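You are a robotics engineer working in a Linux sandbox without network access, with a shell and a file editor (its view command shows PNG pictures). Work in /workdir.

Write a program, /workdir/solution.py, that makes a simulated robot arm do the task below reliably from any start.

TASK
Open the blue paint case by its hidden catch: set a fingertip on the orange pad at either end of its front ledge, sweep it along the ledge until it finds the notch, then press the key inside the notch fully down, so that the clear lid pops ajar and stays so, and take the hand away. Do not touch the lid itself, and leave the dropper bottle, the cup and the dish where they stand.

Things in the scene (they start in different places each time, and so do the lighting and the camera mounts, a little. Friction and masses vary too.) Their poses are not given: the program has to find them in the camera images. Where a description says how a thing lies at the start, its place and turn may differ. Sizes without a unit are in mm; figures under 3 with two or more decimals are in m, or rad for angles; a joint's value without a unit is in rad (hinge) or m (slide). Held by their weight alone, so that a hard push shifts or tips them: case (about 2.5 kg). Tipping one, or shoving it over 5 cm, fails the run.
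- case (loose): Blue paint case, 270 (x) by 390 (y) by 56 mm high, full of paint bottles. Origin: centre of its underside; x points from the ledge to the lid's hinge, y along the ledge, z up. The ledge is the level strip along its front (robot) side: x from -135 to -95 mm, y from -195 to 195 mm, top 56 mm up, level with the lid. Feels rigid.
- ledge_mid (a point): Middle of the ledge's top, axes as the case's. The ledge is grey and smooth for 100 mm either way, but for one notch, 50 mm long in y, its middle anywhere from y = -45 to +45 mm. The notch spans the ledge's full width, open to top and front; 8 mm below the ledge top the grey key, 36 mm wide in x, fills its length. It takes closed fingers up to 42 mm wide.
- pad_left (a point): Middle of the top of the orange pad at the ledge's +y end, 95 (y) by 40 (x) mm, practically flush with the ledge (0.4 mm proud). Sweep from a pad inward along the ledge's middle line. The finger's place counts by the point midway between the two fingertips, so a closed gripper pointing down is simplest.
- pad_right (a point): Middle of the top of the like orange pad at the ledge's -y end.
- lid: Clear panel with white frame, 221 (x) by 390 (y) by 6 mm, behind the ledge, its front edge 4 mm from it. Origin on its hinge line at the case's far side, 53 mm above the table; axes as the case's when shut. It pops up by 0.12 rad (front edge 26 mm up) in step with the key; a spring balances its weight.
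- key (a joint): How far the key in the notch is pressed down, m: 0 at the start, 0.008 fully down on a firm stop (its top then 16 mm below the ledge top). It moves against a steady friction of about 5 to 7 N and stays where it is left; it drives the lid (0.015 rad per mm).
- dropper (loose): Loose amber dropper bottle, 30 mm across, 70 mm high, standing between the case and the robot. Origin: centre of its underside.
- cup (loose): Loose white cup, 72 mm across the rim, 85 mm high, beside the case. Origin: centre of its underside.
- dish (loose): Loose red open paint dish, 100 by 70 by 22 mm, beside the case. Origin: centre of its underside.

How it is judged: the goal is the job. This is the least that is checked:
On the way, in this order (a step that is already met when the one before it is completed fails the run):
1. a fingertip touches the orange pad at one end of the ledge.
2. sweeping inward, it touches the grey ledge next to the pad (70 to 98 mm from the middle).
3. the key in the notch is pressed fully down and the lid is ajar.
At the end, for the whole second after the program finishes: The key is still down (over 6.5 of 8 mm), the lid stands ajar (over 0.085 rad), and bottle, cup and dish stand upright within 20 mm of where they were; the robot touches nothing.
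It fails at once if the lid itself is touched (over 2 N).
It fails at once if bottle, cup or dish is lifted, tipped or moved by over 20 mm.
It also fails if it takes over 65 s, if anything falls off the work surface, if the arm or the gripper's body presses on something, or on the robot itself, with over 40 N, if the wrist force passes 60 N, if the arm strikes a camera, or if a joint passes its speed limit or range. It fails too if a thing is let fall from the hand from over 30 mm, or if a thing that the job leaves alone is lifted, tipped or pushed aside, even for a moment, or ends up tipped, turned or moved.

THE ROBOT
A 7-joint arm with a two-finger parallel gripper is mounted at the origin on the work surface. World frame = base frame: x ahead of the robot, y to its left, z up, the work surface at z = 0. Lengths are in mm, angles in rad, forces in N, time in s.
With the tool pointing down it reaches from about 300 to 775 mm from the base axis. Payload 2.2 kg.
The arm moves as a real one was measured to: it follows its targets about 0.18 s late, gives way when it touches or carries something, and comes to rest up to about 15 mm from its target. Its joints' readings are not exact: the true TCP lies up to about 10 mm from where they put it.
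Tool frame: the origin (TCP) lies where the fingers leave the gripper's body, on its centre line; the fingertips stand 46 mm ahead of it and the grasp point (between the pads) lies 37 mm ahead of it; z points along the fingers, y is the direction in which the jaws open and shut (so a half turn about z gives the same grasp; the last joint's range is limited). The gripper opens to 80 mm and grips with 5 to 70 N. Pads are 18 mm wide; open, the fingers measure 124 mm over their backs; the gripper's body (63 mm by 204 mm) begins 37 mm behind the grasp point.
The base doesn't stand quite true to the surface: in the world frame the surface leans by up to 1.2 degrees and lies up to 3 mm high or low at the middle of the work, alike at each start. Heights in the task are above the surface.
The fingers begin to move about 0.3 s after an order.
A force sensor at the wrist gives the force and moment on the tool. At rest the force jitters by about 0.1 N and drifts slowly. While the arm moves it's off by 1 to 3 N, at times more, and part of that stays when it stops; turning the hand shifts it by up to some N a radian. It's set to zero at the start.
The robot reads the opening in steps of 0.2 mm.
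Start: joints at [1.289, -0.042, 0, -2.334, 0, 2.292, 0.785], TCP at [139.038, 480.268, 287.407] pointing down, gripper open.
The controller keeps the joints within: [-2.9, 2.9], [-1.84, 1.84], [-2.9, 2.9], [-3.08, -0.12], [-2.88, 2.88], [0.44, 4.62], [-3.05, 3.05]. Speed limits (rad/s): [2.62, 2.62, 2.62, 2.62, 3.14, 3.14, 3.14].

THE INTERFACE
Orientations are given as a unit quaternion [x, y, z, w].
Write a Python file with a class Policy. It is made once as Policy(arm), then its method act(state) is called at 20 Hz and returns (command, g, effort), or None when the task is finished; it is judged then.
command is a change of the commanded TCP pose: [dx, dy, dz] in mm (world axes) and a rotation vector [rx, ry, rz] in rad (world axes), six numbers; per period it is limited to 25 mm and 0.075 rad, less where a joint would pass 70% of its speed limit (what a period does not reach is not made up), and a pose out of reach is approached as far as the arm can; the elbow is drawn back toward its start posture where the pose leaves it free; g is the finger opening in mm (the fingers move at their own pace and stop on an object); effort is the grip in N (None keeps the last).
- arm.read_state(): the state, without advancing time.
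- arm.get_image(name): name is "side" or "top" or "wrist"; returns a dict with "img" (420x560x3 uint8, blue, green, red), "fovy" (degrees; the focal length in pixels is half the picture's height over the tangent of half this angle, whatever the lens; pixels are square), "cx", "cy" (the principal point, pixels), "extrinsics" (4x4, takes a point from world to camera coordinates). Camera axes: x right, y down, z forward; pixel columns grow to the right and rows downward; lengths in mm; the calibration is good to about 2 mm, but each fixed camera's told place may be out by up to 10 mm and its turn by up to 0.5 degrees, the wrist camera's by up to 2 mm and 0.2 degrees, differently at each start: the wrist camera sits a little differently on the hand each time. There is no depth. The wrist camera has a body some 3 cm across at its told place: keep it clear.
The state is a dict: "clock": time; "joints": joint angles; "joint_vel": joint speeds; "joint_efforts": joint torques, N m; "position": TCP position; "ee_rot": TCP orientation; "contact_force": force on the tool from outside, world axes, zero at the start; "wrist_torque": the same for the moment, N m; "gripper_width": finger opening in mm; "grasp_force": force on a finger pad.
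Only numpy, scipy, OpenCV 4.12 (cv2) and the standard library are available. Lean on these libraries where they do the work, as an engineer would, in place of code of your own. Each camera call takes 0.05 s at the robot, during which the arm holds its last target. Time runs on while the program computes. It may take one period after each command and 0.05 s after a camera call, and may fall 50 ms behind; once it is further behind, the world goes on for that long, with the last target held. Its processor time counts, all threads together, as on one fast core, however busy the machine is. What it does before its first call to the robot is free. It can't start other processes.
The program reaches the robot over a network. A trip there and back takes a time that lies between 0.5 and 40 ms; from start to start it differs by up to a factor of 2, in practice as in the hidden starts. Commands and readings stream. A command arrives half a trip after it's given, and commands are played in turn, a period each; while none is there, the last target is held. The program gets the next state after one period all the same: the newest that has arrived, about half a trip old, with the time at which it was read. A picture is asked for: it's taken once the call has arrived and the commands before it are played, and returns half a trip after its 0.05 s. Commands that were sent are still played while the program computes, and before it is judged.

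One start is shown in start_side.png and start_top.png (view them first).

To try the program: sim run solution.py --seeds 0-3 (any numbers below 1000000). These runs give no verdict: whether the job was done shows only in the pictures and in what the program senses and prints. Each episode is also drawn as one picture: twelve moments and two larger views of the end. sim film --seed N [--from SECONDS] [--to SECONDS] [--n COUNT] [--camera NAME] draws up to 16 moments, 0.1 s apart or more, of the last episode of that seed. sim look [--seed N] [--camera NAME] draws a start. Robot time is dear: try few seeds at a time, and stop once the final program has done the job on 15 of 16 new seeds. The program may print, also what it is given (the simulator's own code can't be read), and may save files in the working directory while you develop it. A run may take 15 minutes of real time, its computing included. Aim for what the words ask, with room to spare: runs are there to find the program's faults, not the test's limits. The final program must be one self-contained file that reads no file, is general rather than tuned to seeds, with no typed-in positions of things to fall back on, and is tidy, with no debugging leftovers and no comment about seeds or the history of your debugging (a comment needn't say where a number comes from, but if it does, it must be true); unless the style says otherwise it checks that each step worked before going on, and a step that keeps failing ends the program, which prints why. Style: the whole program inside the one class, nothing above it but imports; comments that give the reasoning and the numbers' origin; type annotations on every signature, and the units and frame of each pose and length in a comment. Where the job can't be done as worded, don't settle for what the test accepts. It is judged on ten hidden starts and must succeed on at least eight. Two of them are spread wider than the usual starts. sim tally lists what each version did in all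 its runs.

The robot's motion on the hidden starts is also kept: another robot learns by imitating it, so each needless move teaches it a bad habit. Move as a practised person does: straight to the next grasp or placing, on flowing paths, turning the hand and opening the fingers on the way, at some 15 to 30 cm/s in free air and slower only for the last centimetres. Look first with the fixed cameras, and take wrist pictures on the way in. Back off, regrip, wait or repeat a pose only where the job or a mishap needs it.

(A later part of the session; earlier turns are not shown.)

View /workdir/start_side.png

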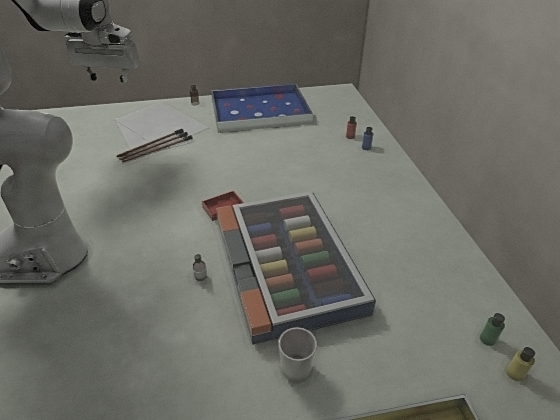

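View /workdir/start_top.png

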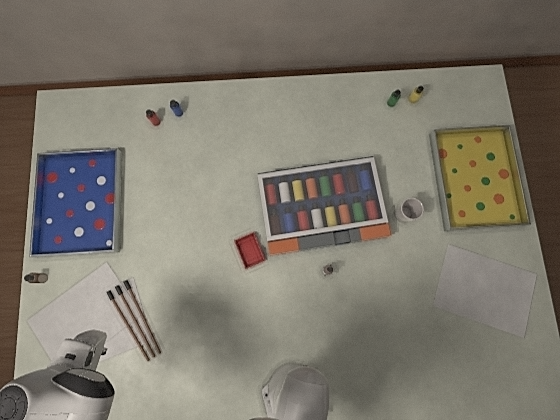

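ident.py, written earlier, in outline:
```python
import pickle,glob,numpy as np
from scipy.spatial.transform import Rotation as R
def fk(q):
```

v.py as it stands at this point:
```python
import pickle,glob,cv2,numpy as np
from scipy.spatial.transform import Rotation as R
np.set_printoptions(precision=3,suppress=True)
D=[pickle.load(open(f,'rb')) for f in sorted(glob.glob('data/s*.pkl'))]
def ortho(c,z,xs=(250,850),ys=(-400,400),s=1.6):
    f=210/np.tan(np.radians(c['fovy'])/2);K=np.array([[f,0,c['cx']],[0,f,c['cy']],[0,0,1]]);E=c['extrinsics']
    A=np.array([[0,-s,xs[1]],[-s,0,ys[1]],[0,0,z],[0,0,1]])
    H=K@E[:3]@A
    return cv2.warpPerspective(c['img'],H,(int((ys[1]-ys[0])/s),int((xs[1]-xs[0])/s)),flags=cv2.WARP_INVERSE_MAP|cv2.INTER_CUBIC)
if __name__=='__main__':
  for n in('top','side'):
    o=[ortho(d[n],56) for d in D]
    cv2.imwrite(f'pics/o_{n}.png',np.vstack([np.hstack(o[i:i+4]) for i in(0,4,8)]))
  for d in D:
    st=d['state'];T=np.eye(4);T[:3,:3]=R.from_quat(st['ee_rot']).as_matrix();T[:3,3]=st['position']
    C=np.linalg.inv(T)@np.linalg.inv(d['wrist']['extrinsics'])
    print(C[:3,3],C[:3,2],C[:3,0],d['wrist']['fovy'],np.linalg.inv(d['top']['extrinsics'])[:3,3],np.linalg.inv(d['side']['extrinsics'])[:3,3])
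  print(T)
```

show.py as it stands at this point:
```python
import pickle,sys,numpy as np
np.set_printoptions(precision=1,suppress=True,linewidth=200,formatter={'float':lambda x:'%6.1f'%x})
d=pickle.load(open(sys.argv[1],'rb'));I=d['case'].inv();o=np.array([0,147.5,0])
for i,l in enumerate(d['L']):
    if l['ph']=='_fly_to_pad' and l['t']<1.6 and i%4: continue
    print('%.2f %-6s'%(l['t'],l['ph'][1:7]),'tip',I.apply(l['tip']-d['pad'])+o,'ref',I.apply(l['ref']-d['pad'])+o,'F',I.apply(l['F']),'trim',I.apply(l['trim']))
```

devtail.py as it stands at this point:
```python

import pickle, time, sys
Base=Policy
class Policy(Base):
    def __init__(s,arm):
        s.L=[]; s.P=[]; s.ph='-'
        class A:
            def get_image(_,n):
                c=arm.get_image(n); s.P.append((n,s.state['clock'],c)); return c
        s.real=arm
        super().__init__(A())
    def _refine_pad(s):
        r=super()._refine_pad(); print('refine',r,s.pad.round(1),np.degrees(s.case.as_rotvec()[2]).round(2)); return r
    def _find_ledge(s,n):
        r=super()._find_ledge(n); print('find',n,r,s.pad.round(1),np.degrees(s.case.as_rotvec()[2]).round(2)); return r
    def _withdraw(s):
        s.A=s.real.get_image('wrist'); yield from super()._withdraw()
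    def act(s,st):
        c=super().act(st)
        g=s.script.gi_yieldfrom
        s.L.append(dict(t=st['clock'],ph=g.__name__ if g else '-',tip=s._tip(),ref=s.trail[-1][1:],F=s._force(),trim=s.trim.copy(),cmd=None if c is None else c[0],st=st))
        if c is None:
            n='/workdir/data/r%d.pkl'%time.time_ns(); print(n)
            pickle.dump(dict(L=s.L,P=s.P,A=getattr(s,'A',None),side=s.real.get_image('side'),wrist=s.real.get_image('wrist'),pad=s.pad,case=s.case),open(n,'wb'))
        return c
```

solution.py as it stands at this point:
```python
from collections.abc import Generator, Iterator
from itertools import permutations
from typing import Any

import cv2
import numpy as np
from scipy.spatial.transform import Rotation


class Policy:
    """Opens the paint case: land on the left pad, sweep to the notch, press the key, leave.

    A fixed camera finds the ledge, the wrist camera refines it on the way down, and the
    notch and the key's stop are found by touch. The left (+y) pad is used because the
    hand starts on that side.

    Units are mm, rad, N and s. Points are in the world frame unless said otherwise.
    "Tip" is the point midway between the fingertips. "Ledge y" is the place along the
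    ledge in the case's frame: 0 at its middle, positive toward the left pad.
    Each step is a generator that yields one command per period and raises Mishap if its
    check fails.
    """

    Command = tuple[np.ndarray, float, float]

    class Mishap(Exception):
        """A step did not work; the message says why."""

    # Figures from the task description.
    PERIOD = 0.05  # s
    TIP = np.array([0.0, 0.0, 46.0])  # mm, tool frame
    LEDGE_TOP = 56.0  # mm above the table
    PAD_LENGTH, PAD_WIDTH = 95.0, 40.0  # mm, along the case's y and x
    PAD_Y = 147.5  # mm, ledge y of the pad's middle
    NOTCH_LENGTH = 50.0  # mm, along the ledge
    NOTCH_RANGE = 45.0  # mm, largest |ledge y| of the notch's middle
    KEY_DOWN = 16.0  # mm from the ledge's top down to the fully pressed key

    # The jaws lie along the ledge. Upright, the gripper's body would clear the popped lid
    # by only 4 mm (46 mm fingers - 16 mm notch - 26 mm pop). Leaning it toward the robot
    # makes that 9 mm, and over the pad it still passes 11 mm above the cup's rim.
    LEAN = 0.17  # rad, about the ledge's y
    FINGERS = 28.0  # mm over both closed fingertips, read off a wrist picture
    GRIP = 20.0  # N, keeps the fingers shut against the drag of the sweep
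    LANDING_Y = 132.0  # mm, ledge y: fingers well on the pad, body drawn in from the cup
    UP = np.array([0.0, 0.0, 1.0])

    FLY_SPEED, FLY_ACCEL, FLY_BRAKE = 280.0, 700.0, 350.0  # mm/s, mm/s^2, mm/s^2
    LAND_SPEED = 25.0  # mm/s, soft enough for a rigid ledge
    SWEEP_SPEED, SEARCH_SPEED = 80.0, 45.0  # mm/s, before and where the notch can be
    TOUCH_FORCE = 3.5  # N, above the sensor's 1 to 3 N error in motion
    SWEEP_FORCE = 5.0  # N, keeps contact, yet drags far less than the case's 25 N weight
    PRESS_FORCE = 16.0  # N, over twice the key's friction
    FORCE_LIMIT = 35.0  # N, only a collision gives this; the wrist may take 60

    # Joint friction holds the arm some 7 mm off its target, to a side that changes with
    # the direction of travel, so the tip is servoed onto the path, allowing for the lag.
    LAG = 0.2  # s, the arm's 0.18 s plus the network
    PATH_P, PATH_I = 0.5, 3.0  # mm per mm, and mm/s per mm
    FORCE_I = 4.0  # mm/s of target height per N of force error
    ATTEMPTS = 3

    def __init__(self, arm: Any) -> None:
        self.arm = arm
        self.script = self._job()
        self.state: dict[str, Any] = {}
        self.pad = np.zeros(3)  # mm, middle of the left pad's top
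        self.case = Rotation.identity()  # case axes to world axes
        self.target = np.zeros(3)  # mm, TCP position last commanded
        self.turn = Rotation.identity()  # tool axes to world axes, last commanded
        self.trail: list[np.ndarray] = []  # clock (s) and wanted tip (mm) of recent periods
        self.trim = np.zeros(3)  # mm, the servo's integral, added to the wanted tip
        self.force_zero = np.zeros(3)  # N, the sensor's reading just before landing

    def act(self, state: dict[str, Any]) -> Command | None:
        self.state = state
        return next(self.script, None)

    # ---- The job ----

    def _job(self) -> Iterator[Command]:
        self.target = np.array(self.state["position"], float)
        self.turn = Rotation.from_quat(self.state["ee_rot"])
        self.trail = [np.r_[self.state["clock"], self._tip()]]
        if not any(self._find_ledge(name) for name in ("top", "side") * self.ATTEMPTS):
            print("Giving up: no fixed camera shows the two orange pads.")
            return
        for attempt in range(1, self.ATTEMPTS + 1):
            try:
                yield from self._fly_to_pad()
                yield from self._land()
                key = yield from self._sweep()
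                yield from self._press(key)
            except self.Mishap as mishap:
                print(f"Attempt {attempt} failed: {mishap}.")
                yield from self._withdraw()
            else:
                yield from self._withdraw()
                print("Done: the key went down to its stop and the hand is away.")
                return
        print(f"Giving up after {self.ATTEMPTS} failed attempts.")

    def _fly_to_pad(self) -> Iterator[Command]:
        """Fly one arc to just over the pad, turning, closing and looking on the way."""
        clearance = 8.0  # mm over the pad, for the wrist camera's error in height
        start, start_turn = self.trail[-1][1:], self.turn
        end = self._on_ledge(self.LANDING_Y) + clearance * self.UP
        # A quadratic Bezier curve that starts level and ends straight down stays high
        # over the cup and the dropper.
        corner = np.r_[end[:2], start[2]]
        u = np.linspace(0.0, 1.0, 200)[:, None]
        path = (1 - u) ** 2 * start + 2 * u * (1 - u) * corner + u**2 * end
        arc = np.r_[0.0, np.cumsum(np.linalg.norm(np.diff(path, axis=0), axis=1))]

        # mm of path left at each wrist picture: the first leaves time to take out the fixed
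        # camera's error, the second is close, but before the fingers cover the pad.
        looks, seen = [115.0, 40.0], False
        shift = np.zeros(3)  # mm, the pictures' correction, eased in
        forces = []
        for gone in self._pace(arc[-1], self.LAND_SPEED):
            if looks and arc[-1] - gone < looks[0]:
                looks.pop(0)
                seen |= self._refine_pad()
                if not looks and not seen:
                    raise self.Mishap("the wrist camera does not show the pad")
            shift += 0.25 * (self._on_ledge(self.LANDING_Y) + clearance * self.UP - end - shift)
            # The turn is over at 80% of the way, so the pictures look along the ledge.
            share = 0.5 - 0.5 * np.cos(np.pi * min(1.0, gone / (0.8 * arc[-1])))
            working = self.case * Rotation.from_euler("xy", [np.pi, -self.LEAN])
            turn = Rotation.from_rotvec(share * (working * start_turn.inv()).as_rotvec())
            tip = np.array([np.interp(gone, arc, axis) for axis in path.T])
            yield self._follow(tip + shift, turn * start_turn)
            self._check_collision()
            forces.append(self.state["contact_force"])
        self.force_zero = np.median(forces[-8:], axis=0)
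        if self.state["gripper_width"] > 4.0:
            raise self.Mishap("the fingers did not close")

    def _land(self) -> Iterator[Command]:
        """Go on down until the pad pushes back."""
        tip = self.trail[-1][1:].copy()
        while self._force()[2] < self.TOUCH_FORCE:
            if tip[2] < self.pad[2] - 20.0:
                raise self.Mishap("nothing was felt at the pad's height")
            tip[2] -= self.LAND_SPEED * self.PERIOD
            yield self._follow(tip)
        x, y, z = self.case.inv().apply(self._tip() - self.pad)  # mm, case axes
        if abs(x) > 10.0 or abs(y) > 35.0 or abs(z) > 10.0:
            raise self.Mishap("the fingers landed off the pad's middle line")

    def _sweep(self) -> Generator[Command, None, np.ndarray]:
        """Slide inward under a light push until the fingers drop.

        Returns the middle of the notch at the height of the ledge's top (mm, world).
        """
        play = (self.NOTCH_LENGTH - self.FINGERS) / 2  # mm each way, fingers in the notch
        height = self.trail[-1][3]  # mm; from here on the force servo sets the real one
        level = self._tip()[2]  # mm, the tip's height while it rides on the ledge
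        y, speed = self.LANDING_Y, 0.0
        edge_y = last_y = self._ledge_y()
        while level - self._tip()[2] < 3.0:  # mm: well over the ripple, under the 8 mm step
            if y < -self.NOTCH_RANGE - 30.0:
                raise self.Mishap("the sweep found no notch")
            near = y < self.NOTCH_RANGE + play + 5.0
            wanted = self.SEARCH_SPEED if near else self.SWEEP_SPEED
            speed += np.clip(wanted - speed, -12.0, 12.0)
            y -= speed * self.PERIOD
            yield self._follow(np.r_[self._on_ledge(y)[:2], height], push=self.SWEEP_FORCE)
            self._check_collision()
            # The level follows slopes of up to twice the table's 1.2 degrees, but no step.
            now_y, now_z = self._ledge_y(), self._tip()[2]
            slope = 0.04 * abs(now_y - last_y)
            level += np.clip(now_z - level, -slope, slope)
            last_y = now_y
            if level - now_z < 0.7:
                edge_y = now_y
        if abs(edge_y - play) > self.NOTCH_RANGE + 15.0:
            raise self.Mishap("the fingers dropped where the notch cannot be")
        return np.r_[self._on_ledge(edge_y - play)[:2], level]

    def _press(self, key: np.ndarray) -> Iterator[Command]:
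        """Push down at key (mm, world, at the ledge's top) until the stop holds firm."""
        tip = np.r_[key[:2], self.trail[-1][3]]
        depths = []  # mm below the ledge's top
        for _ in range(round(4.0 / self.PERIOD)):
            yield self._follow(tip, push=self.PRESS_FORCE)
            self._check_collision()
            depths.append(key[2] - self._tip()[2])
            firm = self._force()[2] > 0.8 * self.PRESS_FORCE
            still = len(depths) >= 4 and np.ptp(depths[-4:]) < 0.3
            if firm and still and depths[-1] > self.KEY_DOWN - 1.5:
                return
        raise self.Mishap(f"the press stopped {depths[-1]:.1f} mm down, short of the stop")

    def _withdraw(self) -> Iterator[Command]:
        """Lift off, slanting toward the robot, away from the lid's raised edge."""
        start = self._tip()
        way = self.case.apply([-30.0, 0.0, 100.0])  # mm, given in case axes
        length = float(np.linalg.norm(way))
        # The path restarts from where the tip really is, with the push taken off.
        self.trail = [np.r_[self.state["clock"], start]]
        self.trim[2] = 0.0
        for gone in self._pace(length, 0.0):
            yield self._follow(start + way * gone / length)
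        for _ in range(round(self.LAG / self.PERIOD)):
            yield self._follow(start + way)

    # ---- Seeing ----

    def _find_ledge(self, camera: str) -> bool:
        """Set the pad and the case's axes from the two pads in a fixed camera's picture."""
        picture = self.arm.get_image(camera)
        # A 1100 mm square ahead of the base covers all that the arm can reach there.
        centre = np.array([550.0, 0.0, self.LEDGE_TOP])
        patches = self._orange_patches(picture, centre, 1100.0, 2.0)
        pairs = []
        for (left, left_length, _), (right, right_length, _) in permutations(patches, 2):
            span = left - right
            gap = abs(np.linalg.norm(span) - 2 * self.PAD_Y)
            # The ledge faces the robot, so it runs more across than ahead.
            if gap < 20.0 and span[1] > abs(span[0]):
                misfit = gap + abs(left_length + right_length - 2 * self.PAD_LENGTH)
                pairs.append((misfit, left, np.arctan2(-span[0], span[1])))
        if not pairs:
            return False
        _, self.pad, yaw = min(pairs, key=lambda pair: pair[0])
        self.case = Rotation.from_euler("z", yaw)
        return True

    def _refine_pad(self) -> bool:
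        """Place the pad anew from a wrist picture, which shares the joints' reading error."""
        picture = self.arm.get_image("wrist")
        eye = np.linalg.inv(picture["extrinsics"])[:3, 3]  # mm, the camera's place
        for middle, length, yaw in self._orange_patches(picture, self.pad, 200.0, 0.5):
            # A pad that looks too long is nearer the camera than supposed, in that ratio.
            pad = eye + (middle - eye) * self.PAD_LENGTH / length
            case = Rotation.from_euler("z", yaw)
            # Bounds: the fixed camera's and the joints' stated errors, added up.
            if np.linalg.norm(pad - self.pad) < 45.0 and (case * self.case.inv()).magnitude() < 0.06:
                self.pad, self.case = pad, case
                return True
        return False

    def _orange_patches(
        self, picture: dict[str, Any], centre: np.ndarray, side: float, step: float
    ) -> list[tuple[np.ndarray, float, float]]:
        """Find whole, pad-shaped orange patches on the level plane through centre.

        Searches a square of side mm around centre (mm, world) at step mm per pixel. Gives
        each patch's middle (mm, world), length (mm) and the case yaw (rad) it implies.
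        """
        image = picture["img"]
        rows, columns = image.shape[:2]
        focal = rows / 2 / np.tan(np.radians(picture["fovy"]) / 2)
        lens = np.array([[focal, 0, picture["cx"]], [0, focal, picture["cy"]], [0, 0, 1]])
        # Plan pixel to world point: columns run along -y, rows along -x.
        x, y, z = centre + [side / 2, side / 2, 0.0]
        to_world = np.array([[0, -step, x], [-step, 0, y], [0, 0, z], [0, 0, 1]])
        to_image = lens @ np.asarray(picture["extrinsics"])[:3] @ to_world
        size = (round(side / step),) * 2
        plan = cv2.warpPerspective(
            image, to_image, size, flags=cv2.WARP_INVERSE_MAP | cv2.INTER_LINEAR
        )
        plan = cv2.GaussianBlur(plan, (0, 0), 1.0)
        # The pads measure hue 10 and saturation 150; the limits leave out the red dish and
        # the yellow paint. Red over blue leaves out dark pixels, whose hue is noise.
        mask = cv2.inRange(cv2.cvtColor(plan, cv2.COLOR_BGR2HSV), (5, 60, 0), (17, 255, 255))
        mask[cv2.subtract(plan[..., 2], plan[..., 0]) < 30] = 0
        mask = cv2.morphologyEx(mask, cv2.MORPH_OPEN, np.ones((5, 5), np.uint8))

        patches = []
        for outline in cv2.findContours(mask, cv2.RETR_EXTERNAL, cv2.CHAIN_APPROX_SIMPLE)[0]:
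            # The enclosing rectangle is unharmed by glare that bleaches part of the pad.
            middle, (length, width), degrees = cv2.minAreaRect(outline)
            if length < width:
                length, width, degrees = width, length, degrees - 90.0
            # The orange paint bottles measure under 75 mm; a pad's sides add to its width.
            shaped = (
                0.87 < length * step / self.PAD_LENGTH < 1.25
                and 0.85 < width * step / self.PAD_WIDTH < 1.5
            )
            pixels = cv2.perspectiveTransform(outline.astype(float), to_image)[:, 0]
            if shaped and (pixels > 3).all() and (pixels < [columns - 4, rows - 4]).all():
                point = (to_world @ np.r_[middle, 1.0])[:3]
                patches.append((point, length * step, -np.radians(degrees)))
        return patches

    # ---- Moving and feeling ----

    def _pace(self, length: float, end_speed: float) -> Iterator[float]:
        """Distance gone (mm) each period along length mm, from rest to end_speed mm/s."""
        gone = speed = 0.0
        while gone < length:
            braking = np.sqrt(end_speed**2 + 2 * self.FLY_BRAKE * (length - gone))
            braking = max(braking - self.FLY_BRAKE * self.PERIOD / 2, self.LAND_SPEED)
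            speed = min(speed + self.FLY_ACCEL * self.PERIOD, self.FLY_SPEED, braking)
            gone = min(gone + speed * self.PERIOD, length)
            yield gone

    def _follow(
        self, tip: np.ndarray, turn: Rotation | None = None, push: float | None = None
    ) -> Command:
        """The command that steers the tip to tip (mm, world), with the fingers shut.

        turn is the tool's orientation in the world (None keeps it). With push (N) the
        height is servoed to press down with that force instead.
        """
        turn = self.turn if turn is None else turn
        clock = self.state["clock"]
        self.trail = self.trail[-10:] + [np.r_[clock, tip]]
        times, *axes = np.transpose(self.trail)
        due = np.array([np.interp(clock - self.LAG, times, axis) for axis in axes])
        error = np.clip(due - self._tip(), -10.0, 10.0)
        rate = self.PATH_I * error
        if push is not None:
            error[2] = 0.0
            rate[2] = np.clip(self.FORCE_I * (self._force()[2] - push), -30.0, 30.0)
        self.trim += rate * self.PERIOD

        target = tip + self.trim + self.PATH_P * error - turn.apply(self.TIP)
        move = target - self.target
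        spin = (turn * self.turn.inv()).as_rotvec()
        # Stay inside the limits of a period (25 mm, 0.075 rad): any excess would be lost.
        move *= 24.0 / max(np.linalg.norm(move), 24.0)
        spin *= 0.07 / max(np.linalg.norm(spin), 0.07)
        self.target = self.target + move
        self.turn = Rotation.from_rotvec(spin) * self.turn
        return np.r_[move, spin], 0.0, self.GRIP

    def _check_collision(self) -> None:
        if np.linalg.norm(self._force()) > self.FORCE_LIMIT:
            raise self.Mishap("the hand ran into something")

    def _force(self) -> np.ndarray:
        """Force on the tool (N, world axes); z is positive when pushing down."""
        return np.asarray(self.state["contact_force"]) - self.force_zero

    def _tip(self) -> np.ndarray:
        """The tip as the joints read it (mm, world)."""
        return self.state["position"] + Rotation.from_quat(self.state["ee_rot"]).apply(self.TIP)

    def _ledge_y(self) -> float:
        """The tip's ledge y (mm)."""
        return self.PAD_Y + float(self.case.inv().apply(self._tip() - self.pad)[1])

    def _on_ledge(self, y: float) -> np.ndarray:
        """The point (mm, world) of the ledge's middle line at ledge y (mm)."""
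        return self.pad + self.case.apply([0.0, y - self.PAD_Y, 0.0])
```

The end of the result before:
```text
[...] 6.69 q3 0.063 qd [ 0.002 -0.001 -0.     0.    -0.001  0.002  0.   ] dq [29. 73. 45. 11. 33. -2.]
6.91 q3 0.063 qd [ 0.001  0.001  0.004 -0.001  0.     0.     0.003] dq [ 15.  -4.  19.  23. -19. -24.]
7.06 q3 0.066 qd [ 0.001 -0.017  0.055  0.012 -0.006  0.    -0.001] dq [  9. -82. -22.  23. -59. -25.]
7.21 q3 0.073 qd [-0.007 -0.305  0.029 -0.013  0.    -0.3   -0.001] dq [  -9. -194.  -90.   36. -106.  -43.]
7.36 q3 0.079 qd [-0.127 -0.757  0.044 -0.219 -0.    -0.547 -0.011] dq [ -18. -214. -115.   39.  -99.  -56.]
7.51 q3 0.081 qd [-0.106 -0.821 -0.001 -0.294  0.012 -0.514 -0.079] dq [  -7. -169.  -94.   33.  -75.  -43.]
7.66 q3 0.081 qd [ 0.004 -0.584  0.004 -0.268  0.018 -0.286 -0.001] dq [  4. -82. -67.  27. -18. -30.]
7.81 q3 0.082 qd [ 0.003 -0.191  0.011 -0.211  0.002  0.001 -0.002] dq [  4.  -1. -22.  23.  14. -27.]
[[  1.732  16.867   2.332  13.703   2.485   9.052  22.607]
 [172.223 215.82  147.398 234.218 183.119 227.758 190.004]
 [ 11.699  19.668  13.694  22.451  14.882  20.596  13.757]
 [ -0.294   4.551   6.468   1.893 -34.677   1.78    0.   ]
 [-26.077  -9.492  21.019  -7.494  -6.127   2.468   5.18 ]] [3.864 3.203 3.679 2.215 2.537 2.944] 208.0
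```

```bash
cd /workdir; cat > tune.py <<'E'
import numpy as np, itertools, pickle, glob
from scipy.optimize import least_squares
from ident import runs
# fit 1-D plant (T1,T2,delay,h) on free flight, y and z axes
def plant(ts,us,x0,T1,T2,dl,h):
    x=x0;v=0;out=[];t=0;dt=.005;tt=np.arange(0,ts[-1]+dt,dt);u=np.interp(tt-dl,np.r_[0,ts+.05],np.r_[x0,us])
    for k in u:
        out.append(x);v+=dt*(k-x-T1*v-h*np.tanh(v/8))/T2;x+=dt*v
    return np.interp(ts,tt,out)
for ax in range(3):
    def res(p):
        r=[]
        for run in runs:
            run=[k for k in run if k[0]['clock']<2.5];ts=np.array([k[0]['clock'] for k in run]);y=np.array([k[0]['position'][ax] for k in run])
            r.append(plant(ts,np.array([k[1][ax] for k in run]),y[0],*p)-y)
        return np.hstack(r)
    s=least_squares(res,[.17,.012,.02,3],bounds=([0,.004,0,0],[1,1,1,12]));print(ax,s.x,s.fun.std())
def loop(P,I,D,T1,T2,dl):
    x=v=0;tr=0;us=[0]*400;e0=0;E=[];u=0;hist=[]
    for k in range(60):
        e=-x;tr+=I*e*.05;u=tr+P*e+D*(e-e0)/.05;e0=e;E.append(x)
        for j in range(10):
            us.append(u);v+=.005*(us[-int(dl/.005)]-x-T1*v+10*min(1,k/4))/T2;x+=.005*v
    E=np.array(E);return E.max(),-E.min(),np.abs(E).sum()*.05,np.abs(np.diff(E)).sum()
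for P,I,D in [(.5,3,0),(0,1.5,0),(.3,2,.05),(.6,2.5,.1),(.6,3,.1),(1,3.5,.15),(1,4,.12),(.6,3,.15),(1.3,4,.2)]:
    print(P,I,D,[np.round(loop(P,I,D,*m),1) for m in [(.17,.012,.05),(.17,.022,.08),(.15,.007,.09)]])
E
python3 tune.py
```

```text
0 [ 0.131  0.006  0.    11.035] 5.028285113015539
1 [0.193 0.037 0.009 0.   ] 2.660067436469056
2 [0.231 0.011 0.    0.   ] 2.8687590683212356
0.5 3 0 [array([ 6.7, -0. ,  3.3, 13.4]), array([ 7.8,  1.6,  4.5, 23.8]), array([ 7.2, -0. ,  3.3, 14.4])]
0 1.5 0 [array([ 8.7, -0. ,  6.7, 17.5]), array([ 9.8, -0. ,  6.7, 19.7]), array([ 8.8, -0. ,  6.7, 17.6])]
0.3 2 0.05 [array([ 6.6, -0. ,  5. , 13.2]), array([ 7.7, -0. ,  5. , 15.3]), array([ 6.8, -0. ,  5. , 13.7])]
0.6 2.5 0.1 [array([ 5.2, -0. ,  4. , 10.5]), array([ 6.4, -0. ,  4. , 12.8]), array([ 5.8, -0. ,  4. , 12. ])]
0.6 3 0.1 [array([ 5.2,  0. ,  3.3, 10.3]), array([ 6.3,  0. ,  3.3, 12.7]), array([ 5.8,  0. ,  3.4, 11.9])]
1 3.5 0.15 [array([ 4.2, -0. ,  2.9,  8.5]), array([ 5.4, -0. ,  2.9, 11. ]), array([ 5.1,  2. ,  4.7, 52.8])]
1 4 0.12 [array([ 4.5, -0. ,  2.5,  8.9]), array([ 5.6,  0. ,  2.5, 11.8]), array([ 5.2,  0.4,  2.8, 21.7])]
0.6 3 0.15 [array([4.6, 0.1, 3.4, 9.4]), array([ 5.8,  0.1,  3.5, 11.8]), array([ 5.2,  0.6,  3.8, 23.7])]
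1.3 4 0.2 [array([3.6, 0. , 2.5, 8.1]), array([ 4.9,  0.1,  2.6, 14.1]), array([ 108.2,  160.5,   70.3, 1252.8])]
```

```bash
cd /workdir; python3 - <<'E'
s=open('solution.py').read()
def r(a,b):
    global s
    assert s.count(a)==1,a
    s=s.replace(a,b)
r('''    LAG = 0.2  # s, the arm's 0.18 s plus the network
    PATH_P, PATH_I = 0.5, 3.0  # mm per mm, and mm/s per mm
''','''    # The arm is heavy along the ledge; the derivative term keeps it from surging there.
    LAG = 0.24  # s: the arm's 0.18 s, the period in which a command plays, the network
    PATH_P, PATH_I, PATH_D = 0.5, 2.5, 0.12  # no unit, 1/s, s
    DRAG_LEAD = 8.0  # mm by which the target must lead for the arm to pull the sweep's drag
''')
r('''    UP = np''','''    LANE_X = -2.0  # mm off the ledge's middle line, away from the lid
    UP = np''')
r("80.0, 45.0  # mm/s, before","75.0, 40.0  # mm/s, before")
r('''        self.force_zero = np.zeros(3)''','''        self.error = np.zeros(3)  # mm, the servo's error in the last period
        self.force_zero = np.zeros(3)''')
r('''        edge_y = last_y = self._ledge_y()
        while level - self._tip()[2] < 3.0:  # mm: well over the ripple, under the 8 mm step
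''','''        edge_y = last_y = self._ledge_y()
        # The flight's trim is wrong for this new direction: start from the drag's instead.
        self.trim[:2] = self.case.apply([0.0, -self.DRAG_LEAD, 0.0])[:2]
        while level - self._tip()[2] < 2.2:  # mm: over the ride's ripple, early in the 8 mm step
''')
r('''        depths = []  # mm below the ledge's top
        for _ in range(round(4.0 / self.PERIOD)):
''','''        depths = []  # mm below the ledge's top
        for _ in range(round(4.0 / self.PERIOD)):
            # No sideways trim: that stops the sweep short of the notch's far wall, and keeps
            # a fingertip that sticks on the key from shoving the case.
            self.trim[:2] = 0.0
''')
r("self.trim[2] = 0.0\n","self.trim[:] = 0.0\n")
r('''        picture = self.arm.get_image("wrist")
''','''        picture = self.arm.get_image("wrist")
        self.state = self.arm.read_state()  # the arm has moved on meanwhile
''')
r('''        rate = self.PATH_I * error
        if push is not None:
            error[2] = 0.0
''','''        steer = self.PATH_P * error + self.PATH_D * (error - self.error) / elapsed
        rate = self.PATH_I * error
        self.error = error
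        if push is not None:
            steer[2] = 0.0
''')
r('''        self.trail = self.trail[-10:]''','''        elapsed = max(clock - self.trail[-1][0], self.PERIOD)
        self.trail = self.trail[-10:]''')
r("self.trim + self.PATH_P * error -","self.trim + steer -")
r('''of the ledge's middle line at ledge y (mm)."""
        return self.pad + self.case.apply([0.0, y''','''of the fingers' lane on the ledge at ledge y (mm)."""
        return self.pad + self.case.apply([self.LANE_X, y''')
open('solution.py','w').write(s)
d=open('devtail.py').read()
d=d.replace("            def get_image","            def read_state(_): return arm.read_state()\n            def get_image").replace("side=s.real","top=s.real.get_image('top'),side=s.real").replace("s.A=s.real.get_image('wrist'); ","s.A=s.real.get_image('wrist'); s.state=s.real.read_state(); ")
open('devtail.py','w').write(d)
E
cat > summ.py <<'E'
import pickle,sys,numpy as np,cv2
from v import ortho
for f in sys.argv[1:]:
    d=pickle.load(open(f,'rb'));I=d['case'].inv();L=d['L']
    T=np.array([I.apply(l['tip']-d['pad'])+[0,147.5,0] for l in L]);F=np.array([I.apply(l['F']) for l in L]);ph=np.array([l['ph'] for l in L]);t=np.array([l['t'] for l in L])
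    sw=ph=='_sweep';pr=ph=='_press';low=(T[:,2]<28);g=sw&(T[:,1]<98)&(T[:,1]>70);i=np.argmax(sw)
    # case shift: track the right pad's region between first and last top picture
    a=[p[2] for p in d['P'] if p[0]=='top'][0];sh=[]
    for yy in (0,-295):
        c=d['pad']+d['case'].apply([0,yy,0]);o=[ortho(k,56,(c[0]-70,c[0]+70),(c[1]-90,c[1]+90),1.).astype(np.float32) for k in (a,d['top'])]
        m=[((k[...,2]-k[...,0])/(k.sum(2)+1)>.15)&(k[...,1]>1.15*k[...,0])&(k[...,1]<.75*k[...,2]) for k in o];m=[cv2.morphologyEx(k.astype(np.uint8),cv2.MORPH_OPEN,np.ones((9,9))) for k in m]
        try: sh.append(np.subtract(*[cv2.minAreaRect(max(cv2.findContours(k,0,1)[0],key=cv2.contourArea))[0] for k in m]).round(1))
        except Exception: sh.append(None)
    print('land',T[i].round(1),'vz %.0f'%((T[i-3,2]-T[i-1,2])/.1),'x[%.1f %.1f]'%(T[low,0].min(),T[low,0].max()),'Fz70-98[%.1f %.1f]'%(F[g,2].min(),F[g,2].max()),'Fxy sw %.1f pr %.1f'%tuple(np.hypot(*F[k,:2].T).max() for k in(sw,pr)),'key',T[pr][-1].round(1),'depth %.1f'%(np.median(T[sw][-14:-8,2])-T[pr][-1,2]),'t',[round(float(t[ph==p][0]),1) for p in('_sweep','_press','_withdraw')],round(t[-1],1),'shift',*sh)
E
cat solution.py devtail.py > dev.py; sim run dev.py --seeds 1-4 | tee out.txt; F=$(grep -o '/workdir/data/r.*pkl' out.txt); python3 summ.py $F; python3 show.py $(echo $F | cut -d' ' -f1) | awk 'NR>12'
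```

```text
seed 1: ran (9.61 s)
  peaks (forces smoothed over 0.04 s; joint_speed as a share of its limit): {'wrist_N': 20.23, 'joint_speed': 0.34}
  printed:
    find top True [438.9 190.6  56. ] 11.27
    refine True [452.6 177.3  63.4] 12.09
    refine True [451.5 175.5  63.8] 12.17
    Done: the key went down to its stop and the hand is away.
    /workdir/data/r1799224246164198598.pkl
seed 2: ran (9.38 s)
  peaks (forces smoothed over 0.04 s; joint_speed as a share of its limit): {'wrist_N': 17.19, 'joint_speed': 0.34}
  printed:
    find top True [506.6 245.1  56. ] -10.37
    refine True [502.1 238.4  63. ] -9.75
    refine True [500.8 237.9  64.2] -9.46
    Done: the key went down to its stop and the hand is away.
    /workdir/data/r1799224246665233520.pkl
seed 3: ran (11.16 s)
  peaks (forces smoothed over 0.04 s; joint_speed as a share of its limit): {'wrist_N': 15.13, 'joint_speed': 0.44}
  printed:
    find top True [467.   4.  56.] 1.93
    refine True [471.    8.3  63.8] 2.86
    refine True [469.8   6.1  64. ] 2.91
    Done: the key went down to its stop and the hand is away.
    /workdir/data/r1799224247397843589.pkl
seed 4: ran (9.65 s)
  peaks (forces smoothed over 0.04 s; joint_speed as a share of its limit): {'wrist_N': 16.88, 'joint_speed': 0.29}
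  printed:
    find top True [573.6 164.9  56. ] -11.13
    refine True [586.5 163.4  62.1] -9.69
    refine True [586.3 161.1  62. ] -9.46
    Done: the key went down to its stop and the hand is away.
    /workdir/data/r1799224246590500143.pkl
seed 1 drawn, picture: /workdir/pics/film_20_1.png
seed 2 drawn, picture: /workdir/pics/film_20_2.png
seed 3 drawn, picture: /workdir/pics/film_20_3.png
seed 4 drawn, picture: /workdir/pics/film_20_4.png
4 run
land [ -3.1 129.2  -1. ] vz 83 x[-11.1 1.3] Fz70-98[2.1 6.0] Fxy sw 9.1 pr 11.3 key [ -6.1 -20.6 -19. ] depth 16.9 t [2.8, 5.9, 6.9] 8.1 shift [-0.3  1.6] [-15.9   1.6]
land [ -1.4 133.2  -0.9] vz 9 x[-11.0 1.9] Fz70-98[3.9 5.6] Fxy sw 6.2 pr 9.0 key [ -4.9   9.5 -18.7] depth 16.6 t [3.2, 5.5, 6.7] 7.9 shift [1.7 4.3] [0.3 0.9]
land [  0.7 134.3  -2.4] vz 20 x[-10.6 1.2] Fz70-98[1.2 5.3] Fxy sw 7.0 pr 6.5 key [ -4.4 -48.5 -20.2] depth 16.7 t [3.7, 7.5, 8.5] 9.7 shift [-8.  -0.6] [83.4 63.5]
land [  0.1 133.5   1. ] vz 2 x[-11.2 1.5] Fz70-98[3.8 5.6] Fxy sw 6.2 pr 7.8 key [ -5.3  11.4 -16.8] depth 16.6 t [3.4, 5.8, 6.9] 8.2 shift [21.4  1.7] [0.3 0.6]
1.88 fly_to tip [ -44.5  185.1   98.9] ref [ -10.7  149.1   63.9] F [  -1.8    1.4    0.9] trim [   1.1   -2.5   -1.1]
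1.93 fly_to tip [ -40.3  178.4   93.1] ref [  -7.7  144.5   55.4] F [  -1.7    0.5    0.0] trim [   2.3   -2.2   -0.7]
1.98 fly_to tip [ -34.4  170.9   88.1] ref [  -5.5  141.1   47.3] F [  -1.9    1.0    0.0] trim [   3.5   -2.3   -0.8]
2.02 fly_to tip [ -19.5  153.5   77.0] ref [  -4.2  138.2   39.8] F [  -0.3    0.7    0.6] trim [   4.4   -2.5   -1.9]
2.14 fly_to tip [ -13.9  146.2   70.2] ref [  -3.3  136.1   33.0] F [  -0.0    2.2    0.4] trim [   5.0   -2.4   -3.2]
2.19 fly_to tip [  -9.7  138.7   61.8] ref [  -2.8  134.7   26.8] F [   1.1    0.6   -0.6] trim [   5.4   -1.9   -4.4]
2.24 fly_to tip [  -7.2  133.1   52.7] ref [  -2.4  133.7   21.5] F [   1.8   -1.0   -0.4] trim [   5.6   -1.0   -5.3]
2.29 fly_to tip [  -6.6  130.3   43.0] ref [  -2.2  133.1   17.0] F [   0.7   -1.5    0.6] trim [   5.9    0.1   -5.4]
2.34 fly_to tip [  -7.3  130.7   33.9] ref [  -2.1  132.7   13.3] F [  -1.3   -0.5   -0.4] trim [   6.3    1.0   -4.8]
2.39 fly_to tip [  -8.0  133.4   26.2] ref [  -2.0  132.5   10.4] F [  -1.2    0.4   -0.6] trim [   6.9    1.3   -4.1]
2.44 fly_to tip [  -8.3  136.5   21.0] ref [  -2.0  132.4    8.4] F [  -2.8    0.6   -1.7] trim [   7.6    1.0   -3.5]
2.49 fly_to tip [  -7.1  138.3   18.7] ref [  -2.0  132.3    7.9] F [  -1.6    1.8   -0.9] trim [   8.2    0.4   -3.3]
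2.54 land   tip [  -4.8  138.2   17.6] ref [  -2.0  132.3    6.6] F [  -0.5    2.0    0.8] trim [   8.5   -0.2   -3.5]
2.59 land   tip [  -2.3  135.7   16.2] ref [  -2.0  132.3    5.4] F [   0.5    1.6    1.1] trim [   8.5   -0.6   -3.9]
2.64 land   tip [  -0.5  131.6   13.7] ref [  -2.0  132.3    4.1] F [   1.2   -0.1    1.7] trim [   8.3   -0.5   -4.4]
2.69 land   tip [  -0.2  127.7    9.9] ref [  -2.0  132.3    2.9] F [  -0.4   -1.9    1.2] trim [   8.1    0.1   -4.6]
2.74 land   tip [  -0.8  125.8    5.5] ref [  -2.0  132.3    1.6] F [  -0.3   -2.1    1.5] trim [   8.0    0.9   -4.3]
2.79 land   tip [  -1.9  126.5    1.6] ref [  -2.0  132.3    0.4] F [  -0.4   -1.2    0.7] trim [   8.0    1.6   -3.7]
2.84 sweep  tip [  -3.1  129.2   -1.0] ref [  -2.0  131.4    0.4] F [  -0.9   -5.5    5.1] trim [   0.1   -7.6   -3.7]
2.89 sweep  tip [  -2.2  131.3   -0.5] ref [  -2.0  130.2    0.4] F [  -0.9    0.2    0.8] trim [   0.2   -7.5   -4.5]
2.94 sweep  tip [  -0.6  133.1    0.5] ref [  -2.0  128.4    0.4] F [  -0.5    0.7    1.2] trim [  -0.0   -7.6   -5.3]
2.99 sweep  tip [   0.1  133.2    0.9] ref [  -2.0  126.0    0.4] F [  -0.7    1.3    1.1] trim [  -0.3   -7.7   -6.0]
3.04 sweep  tip [  -0.4  131.0    0.2] ref [  -2.0  123.0    0.4] F [  -0.1    0.2    0.2] trim [  -0.5   -7.6   -7.0]
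3.09 sweep  tip [  -1.4  127.3   -0.9] ref [  -2.0  119.4    0.4] F [  -0.3    1.9    1.5] trim [  -0.6   -7.1   -7.7]
3.14 sweep  tip [  -1.6  124.5   -1.2] ref [  -2.0  115.7    0.4] F [  -1.7    3.9    6.7] trim [  -0.6   -6.4   -7.3]
3.19 sweep  tip [  -1.4  124.2   -1.2] ref [  -2.0  111.9    0.4] F [  -2.4    1.3    6.5] trim [  -0.7   -6.0   -7.0]
3.24 sweep  tip [  -1.4  124.3   -1.2] ref [  -2.0  108.2    0.4] F [  -2.6    1.0    7.4] trim [  -0.8   -5.8   -6.6]
3.29 sweep  tip [  -1.4  124.2   -1.2] ref [  -2.0  104.4    0.4] F [  -2.9    3.4    8.1] trim [  -0.8   -6.1   -5.9]
3.34 sweep  tip [  -1.3  123.9   -1.3] ref [  -2.0  100.7    0.4] F [  -4.5    8.0    9.7] trim [  -0.9   -6.7   -5.0]
3.39 sweep  tip [  -1.2  123.0   -1.3] ref [  -2.0   96.9    0.4] F [  -2.6    7.3    7.6] trim [  -1.0   -7.8   -4.5]
3.44 sweep  tip [  -0.6  120.0   -1.2] ref [  -2.0   93.2    0.4] F [  -0.9    6.2    6.9] trim [  -1.2   -8.9   -4.1]
3.49 sweep  tip [   0.1  114.1   -1.2] ref [  -2.0   89.4    0.4] F [  -1.0    4.8    4.2] trim [  -1.5   -9.7   -4.3]
3.54 sweep  tip [   0.8  106.1   -1.3] ref [  -2.0   85.7    0.4] F [  -2.0    4.3    4.0] trim [  -1.8  -10.0   -4.5]
3.59 sweep  tip [   1.3   97.5   -1.3] ref [  -2.0   81.9    0.4] F [  -0.1    2.2    2.1] trim [  -2.2   -9.7   -5.0]
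3.64 sweep  tip [   1.1   90.0   -1.7] ref [  -2.0   78.2    0.4] F [   0.5    2.1    3.9] trim [  -2.6   -8.9   -5.3]
3.69 sweep  tip [   1.0   85.8   -1.7] ref [  -2.0   74.4    0.4] F [  -0.6    2.2    4.7] trim [  -3.0   -8.1   -5.3]
3.74 sweep  tip [   0.9   85.1   -1.8] ref [  -2.0   70.7    0.4] F [   0.7    1.0    5.1] trim [  -3.3   -7.7   -5.3]
3.79 sweep  tip [   0.9   85.2   -1.8] ref [  -2.0   66.9    0.4] F [   0.4    1.0    4.9] trim [  -3.7   -7.7   -5.3]
3.84 sweep  tip [   0.9   84.7   -1.8] ref [  -2.0   63.2    0.4] F [   0.1    5.3    5.2] trim [  -4.1   -8.2   -5.3]
3.89 sweep  tip [   0.9   83.5   -1.9] ref [  -2.0   59.4    0.4] F [  -0.6    6.6    5.8] trim [  -4.4   -8.9   -5.1]
3.94 sweep  tip [   1.0   79.8   -2.0] ref [  -2.0   56.3    0.4] F [  -1.3    6.8    4.6] trim [  -4.8   -9.7   -5.2]
3.99 sweep  tip [   1.0   73.9   -2.0] ref [  -2.0   53.7    0.4] F [  -1.3    6.6    6.0] trim [  -5.2  -10.2   -5.0]
4.04 sweep  tip [   1.0   66.6   -2.0] ref [  -2.0   51.7    0.4] F [   0.0    6.0    6.0] trim [  -5.6  -10.3   -4.8]
4.09 sweep  tip [   0.7   59.6   -2.1] ref [  -2.0   49.7    0.4] F [   0.2    4.1    5.8] trim [  -5.9   -9.9   -4.6]
4.14 sweep  tip [   0.5   54.3   -2.1] ref [  -2.0   47.7    0.4] F [   0.8    3.6    6.5] trim [  -6.2   -9.3   -4.3]
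4.19 sweep  tip [   0.2   52.0   -2.1] ref [  -2.0   45.7    0.4] F [   0.3    2.7    5.5] trim [  -6.5   -8.9   -4.2]
4.24 sweep  tip [   0.1   52.0   -2.1] ref [  -2.0   43.7    0.4] F [   0.9    1.2    4.9] trim [  -6.7   -8.7   -4.3]
4.29 sweep  tip [   0.1   51.8   -2.1] ref [  -2.0   41.7    0.4] F [   1.0    2.7    5.0] trim [  -7.0   -8.8   -4.3]
4.34 sweep  tip [   0.1   51.5   -2.1] ref [  -2.0   39.7    0.4] F [   0.7    4.6    5.3] trim [  -7.3   -9.0   -4.2]
4.39 sweep  tip [  -0.0   50.3   -2.1] ref [  -2.0   37.7    0.4] F [   0.2    5.6    6.3] trim [  -7.5   -9.4   -3.9]
4.44 sweep  tip [  -0.3   47.8   -2.1] ref [  -2.0   35.7    0.4] F [   0.1    4.8    5.8] trim [  -7.7   -9.7   -3.8]
4.49 sweep  tip [  -0.7   44.2   -2.1] ref [  -2.0   33.7    0.4] F [   0.3    5.4    5.9] trim [  -7.9   -9.8   -3.6]
4.54 sweep  tip [  -1.1   40.3   -2.2] ref [  -2.0   31.7    0.4] F [   0.8    3.9    5.8] trim [  -8.0   -9.7   -3.4]
4.59 sweep  tip [  -1.5   36.9   -2.2] ref [  -2.0   29.7    0.4] F [   0.2    3.1    5.5] trim [  -8.1   -9.4   -3.3]
4.64 sweep  tip [  -1.7   34.6   -2.2] ref [  -2.0   27.7    0.4] F [   0.6    3.1    5.2] trim [  -8.1   -9.1   -3.3]
4.69 sweep  tip [  -1.8   33.7   -2.2] ref [  -2.0   25.7    0.4] F [   0.2    3.2    4.8] trim [  -8.1   -8.9   -3.3]
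4.74 sweep  tip [  -1.8   33.7   -2.2] ref [  -2.0   23.7    0.4] F [   0.3    3.3    4.9] trim [  -8.1   -8.9   -3.3]
4.79 sweep  tip [  -1.8   33.5   -2.2] ref [  -2.0   21.7    0.4] F [  -0.1    4.6    5.1] trim [  -8.2   -9.2   -3.3]
4.84 sweep  tip [  -1.9   32.6   -2.2] ref [  -2.0   19.7    0.4] F [   0.4    5.0    4.8] trim [  -8.2   -9.6   -3.4]
4.89 sweep  tip [  -2.1   30.2   -2.2] ref [  -2.0   17.7    0.4] F [   0.4    4.6    4.3] trim [  -8.2  -10.0   -3.5]
4.94 sweep  tip [  -2.4   26.5   -2.2] ref [  -2.0   15.7    0.4] F [   0.1    3.9    4.5] trim [  -8.1  -10.1   -3.6]
4.99 sweep  tip [  -2.9   21.9   -2.2] ref [  -2.0   13.7    0.4] F [  -0.5    2.7    4.6] trim [  -8.0   -9.9   -3.7]
5.04 sweep  tip [  -3.4   17.4   -2.2] ref [  -2.0   11.7    0.4] F [  -0.5    2.3    3.8] trim [  -7.8   -9.5   -3.9]
5.09 sweep  tip [  -3.8   14.1   -2.2] ref [  -2.0    9.7    0.4] F [  -0.3    1.8    3.7] trim [  -7.6   -8.8   -4.2]
5.14 sweep  tip [  -4.0   12.6   -2.2] ref [  -2.0    7.7    0.4] F [   0.2    1.4    3.6] trim [  -7.4   -8.2   -4.5]
5.19 sweep  tip [  -3.9   12.6   -2.2] ref [  -2.0    5.7    0.4] F [  -0.1    1.0    3.7] trim [  -7.1   -7.9   -4.7]
5.24 sweep  tip [  -4.0   12.5   -2.2] ref [  -2.0    3.7    0.4] F [   0.0    2.1    3.3] trim [  -6.9   -7.8   -5.1]
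5.29 sweep  tip [  -4.0   12.1   -2.2] ref [  -2.0    1.7    0.4] F [  -0.1    3.2    3.3] trim [  -6.6   -7.9   -5.4]
5.34 sweep  tip [  -4.2   10.8   -2.2] ref [  -2.0   -0.3    0.4] F [  -0.2    3.2    3.1] trim [  -6.4   -8.1   -5.8]
5.39 sweep  tip [  -4.5    8.1   -2.2] ref [  -2.0   -2.3    0.4] F [  -0.5    2.7    2.0] trim [  -6.0   -8.2   -6.4]
5.44 sweep  tip [  -5.0    4.1   -2.1] ref [  -2.0   -4.3    0.4] F [   0.3    1.1    0.7] trim [  -5.7   -8.0   -7.2]
5.49 sweep  tip [  -5.8   -0.7   -2.3] ref [  -2.0   -6.3    0.4] F [   0.1   -0.2    0.4] trim [  -5.2   -7.5   -8.2]
5.54 sweep  tip [  -6.7   -5.2   -2.6] ref [  -2.0   -8.3    0.4] F [   0.6   -0.3    2.1] trim [  -4.6   -6.7   -8.8]
5.59 sweep  tip [  -7.3   -7.7   -2.8] ref [  -2.0  -10.3    0.4] F [   0.1    0.2    1.5] trim [  -3.9   -5.8   -9.5]
5.64 sweep  tip [  -7.4   -8.0   -3.0] ref [  -2.0  -12.3    0.4] F [   0.3   -0.2    1.7] trim [  -3.3   -5.2  -10.1]
5.69 sweep  tip [  -7.4   -7.6   -3.0] ref [  -2.0  -14.3    0.4] F [  -0.5   -1.7    2.9] trim [  -2.6   -4.8  -10.6]
5.74 sweep  tip [  -7.3   -7.8   -3.0] ref [  -2.0  -16.3    0.4] F [  -0.5    0.3    2.5] trim [  -1.9   -4.7  -11.1]
5.79 sweep  tip [  -7.3   -8.5   -3.1] ref [  -2.0  -18.3    0.4] F [  -0.2    2.0    1.8] trim [  -1.2   -4.7  -11.7]
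5.84 sweep  tip [  -7.6  -10.1   -3.5] ref [  -2.0  -20.3    0.4] F [   0.1    0.8    0.7] trim [  -0.5   -4.8  -12.6]
5.89 sweep  tip [  -8.1  -13.1   -4.5] ref [  -2.0  -22.3    0.4] F [  -0.6    0.5   -0.1] trim [   0.2   -4.7  -13.6]
5.94 press  tip [  -8.5  -16.7   -5.6] ref [  -2.0  -19.5    0.4] F [  -0.7    0.1    0.1] trim [   0.8    0.3  -15.1]
5.99 press  tip [  -8.5  -20.2   -6.6] ref [  -2.0  -19.5    0.4] F [  -1.6   -1.0    0.3] trim [   0.8    0.4  -16.6]
6.04 press  tip [  -8.1  -22.8   -7.7] ref [  -2.0  -19.5    0.4] F [  -0.5   -1.8    0.9] trim [   0.8    0.5  -18.1]
6.09 press  tip [  -7.3  -23.2   -8.9] ref [  -2.0  -19.5    0.4] F [   0.1   -0.8    0.7] trim [   0.7    0.3  -19.6]
6.14 press  tip [  -6.7  -21.6  -10.3] ref [  -2.0  -19.5    0.4] F [  -0.2   -1.1    2.0] trim [   0.6   -0.0  -21.1]
6.19 press  tip [  -6.2  -20.4  -11.1] ref [  -2.0  -19.5    0.4] F [  -1.8   -2.8    4.7] trim [   0.5    0.1  -22.6]
6.24 press  tip [  -6.2  -20.6  -11.3] ref [  -2.0  -19.5    0.4] F [  -1.8   -0.5    5.1] trim [   0.5    0.1  -24.1]
6.29 press  tip [  -6.3  -20.8  -11.5] ref [  -2.0  -19.5    0.4] F [  -1.3    0.7    5.0] trim [   0.5    0.2  -25.6]
6.34 press  tip [  -6.3  -20.6  -11.6] ref [  -2.0  -19.5    0.4] F [  -2.5   -1.8    5.1] trim [   0.5    0.1  -27.1]
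6.39 press  tip [  -6.2  -20.5  -12.0] ref [  -2.0  -19.5    0.4] F [  -2.3   -1.6    5.5] trim [   0.5    0.1  -28.6]
6.44 press  tip [  -6.3  -20.6  -12.6] ref [  -2.0  -19.5    0.4] F [  -1.6   -1.3    5.6] trim [   0.5    0.1  -30.1]
6.49 press  tip [  -6.3  -20.6  -13.4] ref [  -2.0  -19.5    0.4] F [  -1.6   -1.4    5.4] trim [   0.5    0.1  -31.6]
6.54 press  tip [  -6.3  -20.5  -14.4] ref [  -2.0  -19.5    0.4] F [  -1.6   -1.1    5.9] trim [   0.5    0.1  -33.1]
6.59 press  tip [  -6.3  -20.5  -15.6] ref [  -2.0  -19.5    0.4] F [  -1.7   -1.4    6.0] trim [   0.5    0.1  -34.6]
6.64 press  tip [  -6.3  -20.5  -16.8] ref [  -2.0  -19.5    0.4] F [  -1.8   -1.6    6.2] trim [   0.5    0.1  -36.1]
6.69 press  tip [  -6.3  -20.5  -18.2] ref [  -2.0  -19.5    0.4] F [  -2.1   -1.7    6.8] trim [   0.5    0.1  -37.6]
6.74 press  tip [  -6.1  -20.5  -19.1] ref [  -2.0  -19.5    0.4] F [ -11.3    0.1   21.5] trim [   0.5    0.1  -36.5]
6.79 press  tip [  -6.1  -20.5  -19.0] ref [  -2.0  -19.5    0.4] F [  -9.8   -0.2   18.2] trim [   0.5    0.1  -36.0]
6.84 press  tip [  -6.1  -20.6  -19.0] ref [  -2.0  -19.5    0.4] F [ -10.1   -0.2   18.1] trim [   0.5    0.1  -35.6]
6.89 withdr tip [  -6.1  -20.5  -19.0] ref [  -6.6  -20.5  -17.4] F [  -9.9   -0.0   18.3] trim [   0.0    0.0    0.0]
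7.01 withdr tip [  -6.1  -20.6  -19.0] ref [  -7.6  -20.5  -14.0] F [  -9.9   -0.3   18.2] trim [   0.0    0.0    0.0]
7.06 withdr tip [  -6.2  -20.6  -19.1] ref [  -9.1  -20.5   -9.0] F [  -9.2    0.0   18.1] trim [   0.0    0.0    0.0]
7.11 withdr tip [  -6.4  -20.6  -19.1] ref [ -11.1  -20.5   -2.3] F [  -3.1    1.8   15.8] trim [   0.1    0.0    0.0]
7.16 withdr tip [  -6.3  -20.6  -18.7] ref [ -13.7  -20.5    6.1] F [  -1.9    0.1    5.3] trim [   0.1    0.0   -0.0]
7.21 withdr tip [  -6.1  -20.7  -18.1] ref [ -16.7  -20.5   16.2] F [  -1.1   -0.3    0.2] trim [  -0.0    0.1    0.1]
7.26 withdr tip [  -6.0  -20.6  -17.1] ref [ -19.7  -20.5   26.2] F [  -0.5   -0.5   -0.5] trim [  -0.3    0.1    0.6]
7.31 withdr tip [  -5.8  -20.2  -14.9] ref [ -22.4  -20.5   35.3] F [  -0.5   -0.6   -0.6] trim [  -0.7    0.0    1.6]
7.36 withdr tip [  -6.2  -19.9  -11.0] ref [ -24.9  -20.5   43.7] F [  -1.2    0.2   -0.9] trim [  -1.4   -0.1    2.8]
7.41 withdr tip [  -7.3  -19.6   -4.3] ref [ -27.2  -20.5   51.2] F [  -0.5   -0.8   -1.3] trim [  -2.3   -0.2    4.1]
7.46 withdr tip [  -8.9  -19.8    5.3] ref [ -29.2  -20.5   57.8] F [   0.9   -0.3    0.4] trim [  -3.3   -0.3    5.3]
7.51 withdr tip [ -11.1  -20.5   17.2] ref [ -30.9  -20.5   63.6] F [  -0.3   -1.3    0.5] trim [  -4.5   -0.3    6.6]
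7.56 withdr tip [ -13.9  -21.5   30.0] ref [ -32.4  -20.5   68.6] F [  -0.6   -0.7    0.2] trim [  -5.6   -0.1    7.4]
7.61 withdr tip [ -17.5  -22.3   42.1] ref [ -33.6  -20.5   72.7] F [  -0.4   -0.7    0.0] trim [  -6.6    0.1    7.8]
7.66 withdr tip [ -21.5  -22.4   53.0] ref [ -34.6  -20.5   76.0] F [  -1.7   -1.7    2.1] trim [  -7.3    0.3    7.7]
7.71 withdr tip [ -25.4  -21.7   62.1] ref [ -35.4  -20.5   78.5] F [  -0.2   -0.8    2.0] trim [  -7.8    0.5    7.4]
7.76 withdr tip [ -28.9  -20.6   68.5] ref [ -35.9  -20.5   80.1] F [  -0.8   -1.7    3.3] trim [  -8.1    0.5    6.9]
7.81 withdr tip [ -31.8  -19.8   72.5] ref [ -36.1  -20.5   81.0] F [  -1.0    0.8    2.2] trim [  -8.2    0.4    6.5]
7.86 withdr tip [ -33.9  -19.3   74.7] ref [ -36.1  -20.5   81.0] F [  -1.1    0.0    0.5] trim [  -8.2    0.2    6.3]
7.91 withdr tip [ -35.3  -19.1   76.1] ref [ -36.1  -20.5   81.0] F [  -0.8   -0.2    0.6] trim [  -8.2    0.1    6.4]
7.96 withdr tip [ -36.1  -19.0   77.5] ref [ -36.1  -20.5   81.0] F [   0.1    0.2    0.2] trim [  -8.1   -0.1    6.5]
8.01 withdr tip [ -36.5  -18.8   79.2] ref [ -36.1  -20.5   81.0] F [  -0.5    0.2    0.7] trim [  -8.0   -0.3    6.7]
8.06 withdr tip [ -36.8  -18.7   81.1] ref [ -36.1  -20.5   81.0] F [  -0.7    1.0    0.4] trim [  -7.9   -0.6    6.7]
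8.11        tip [ -36.9  -18.7   83.0] ref [ -36.1  -20.5   81.0] F [  -0.1    0.1    0.8] trim [  -7.9   -0.6    6.7]
```

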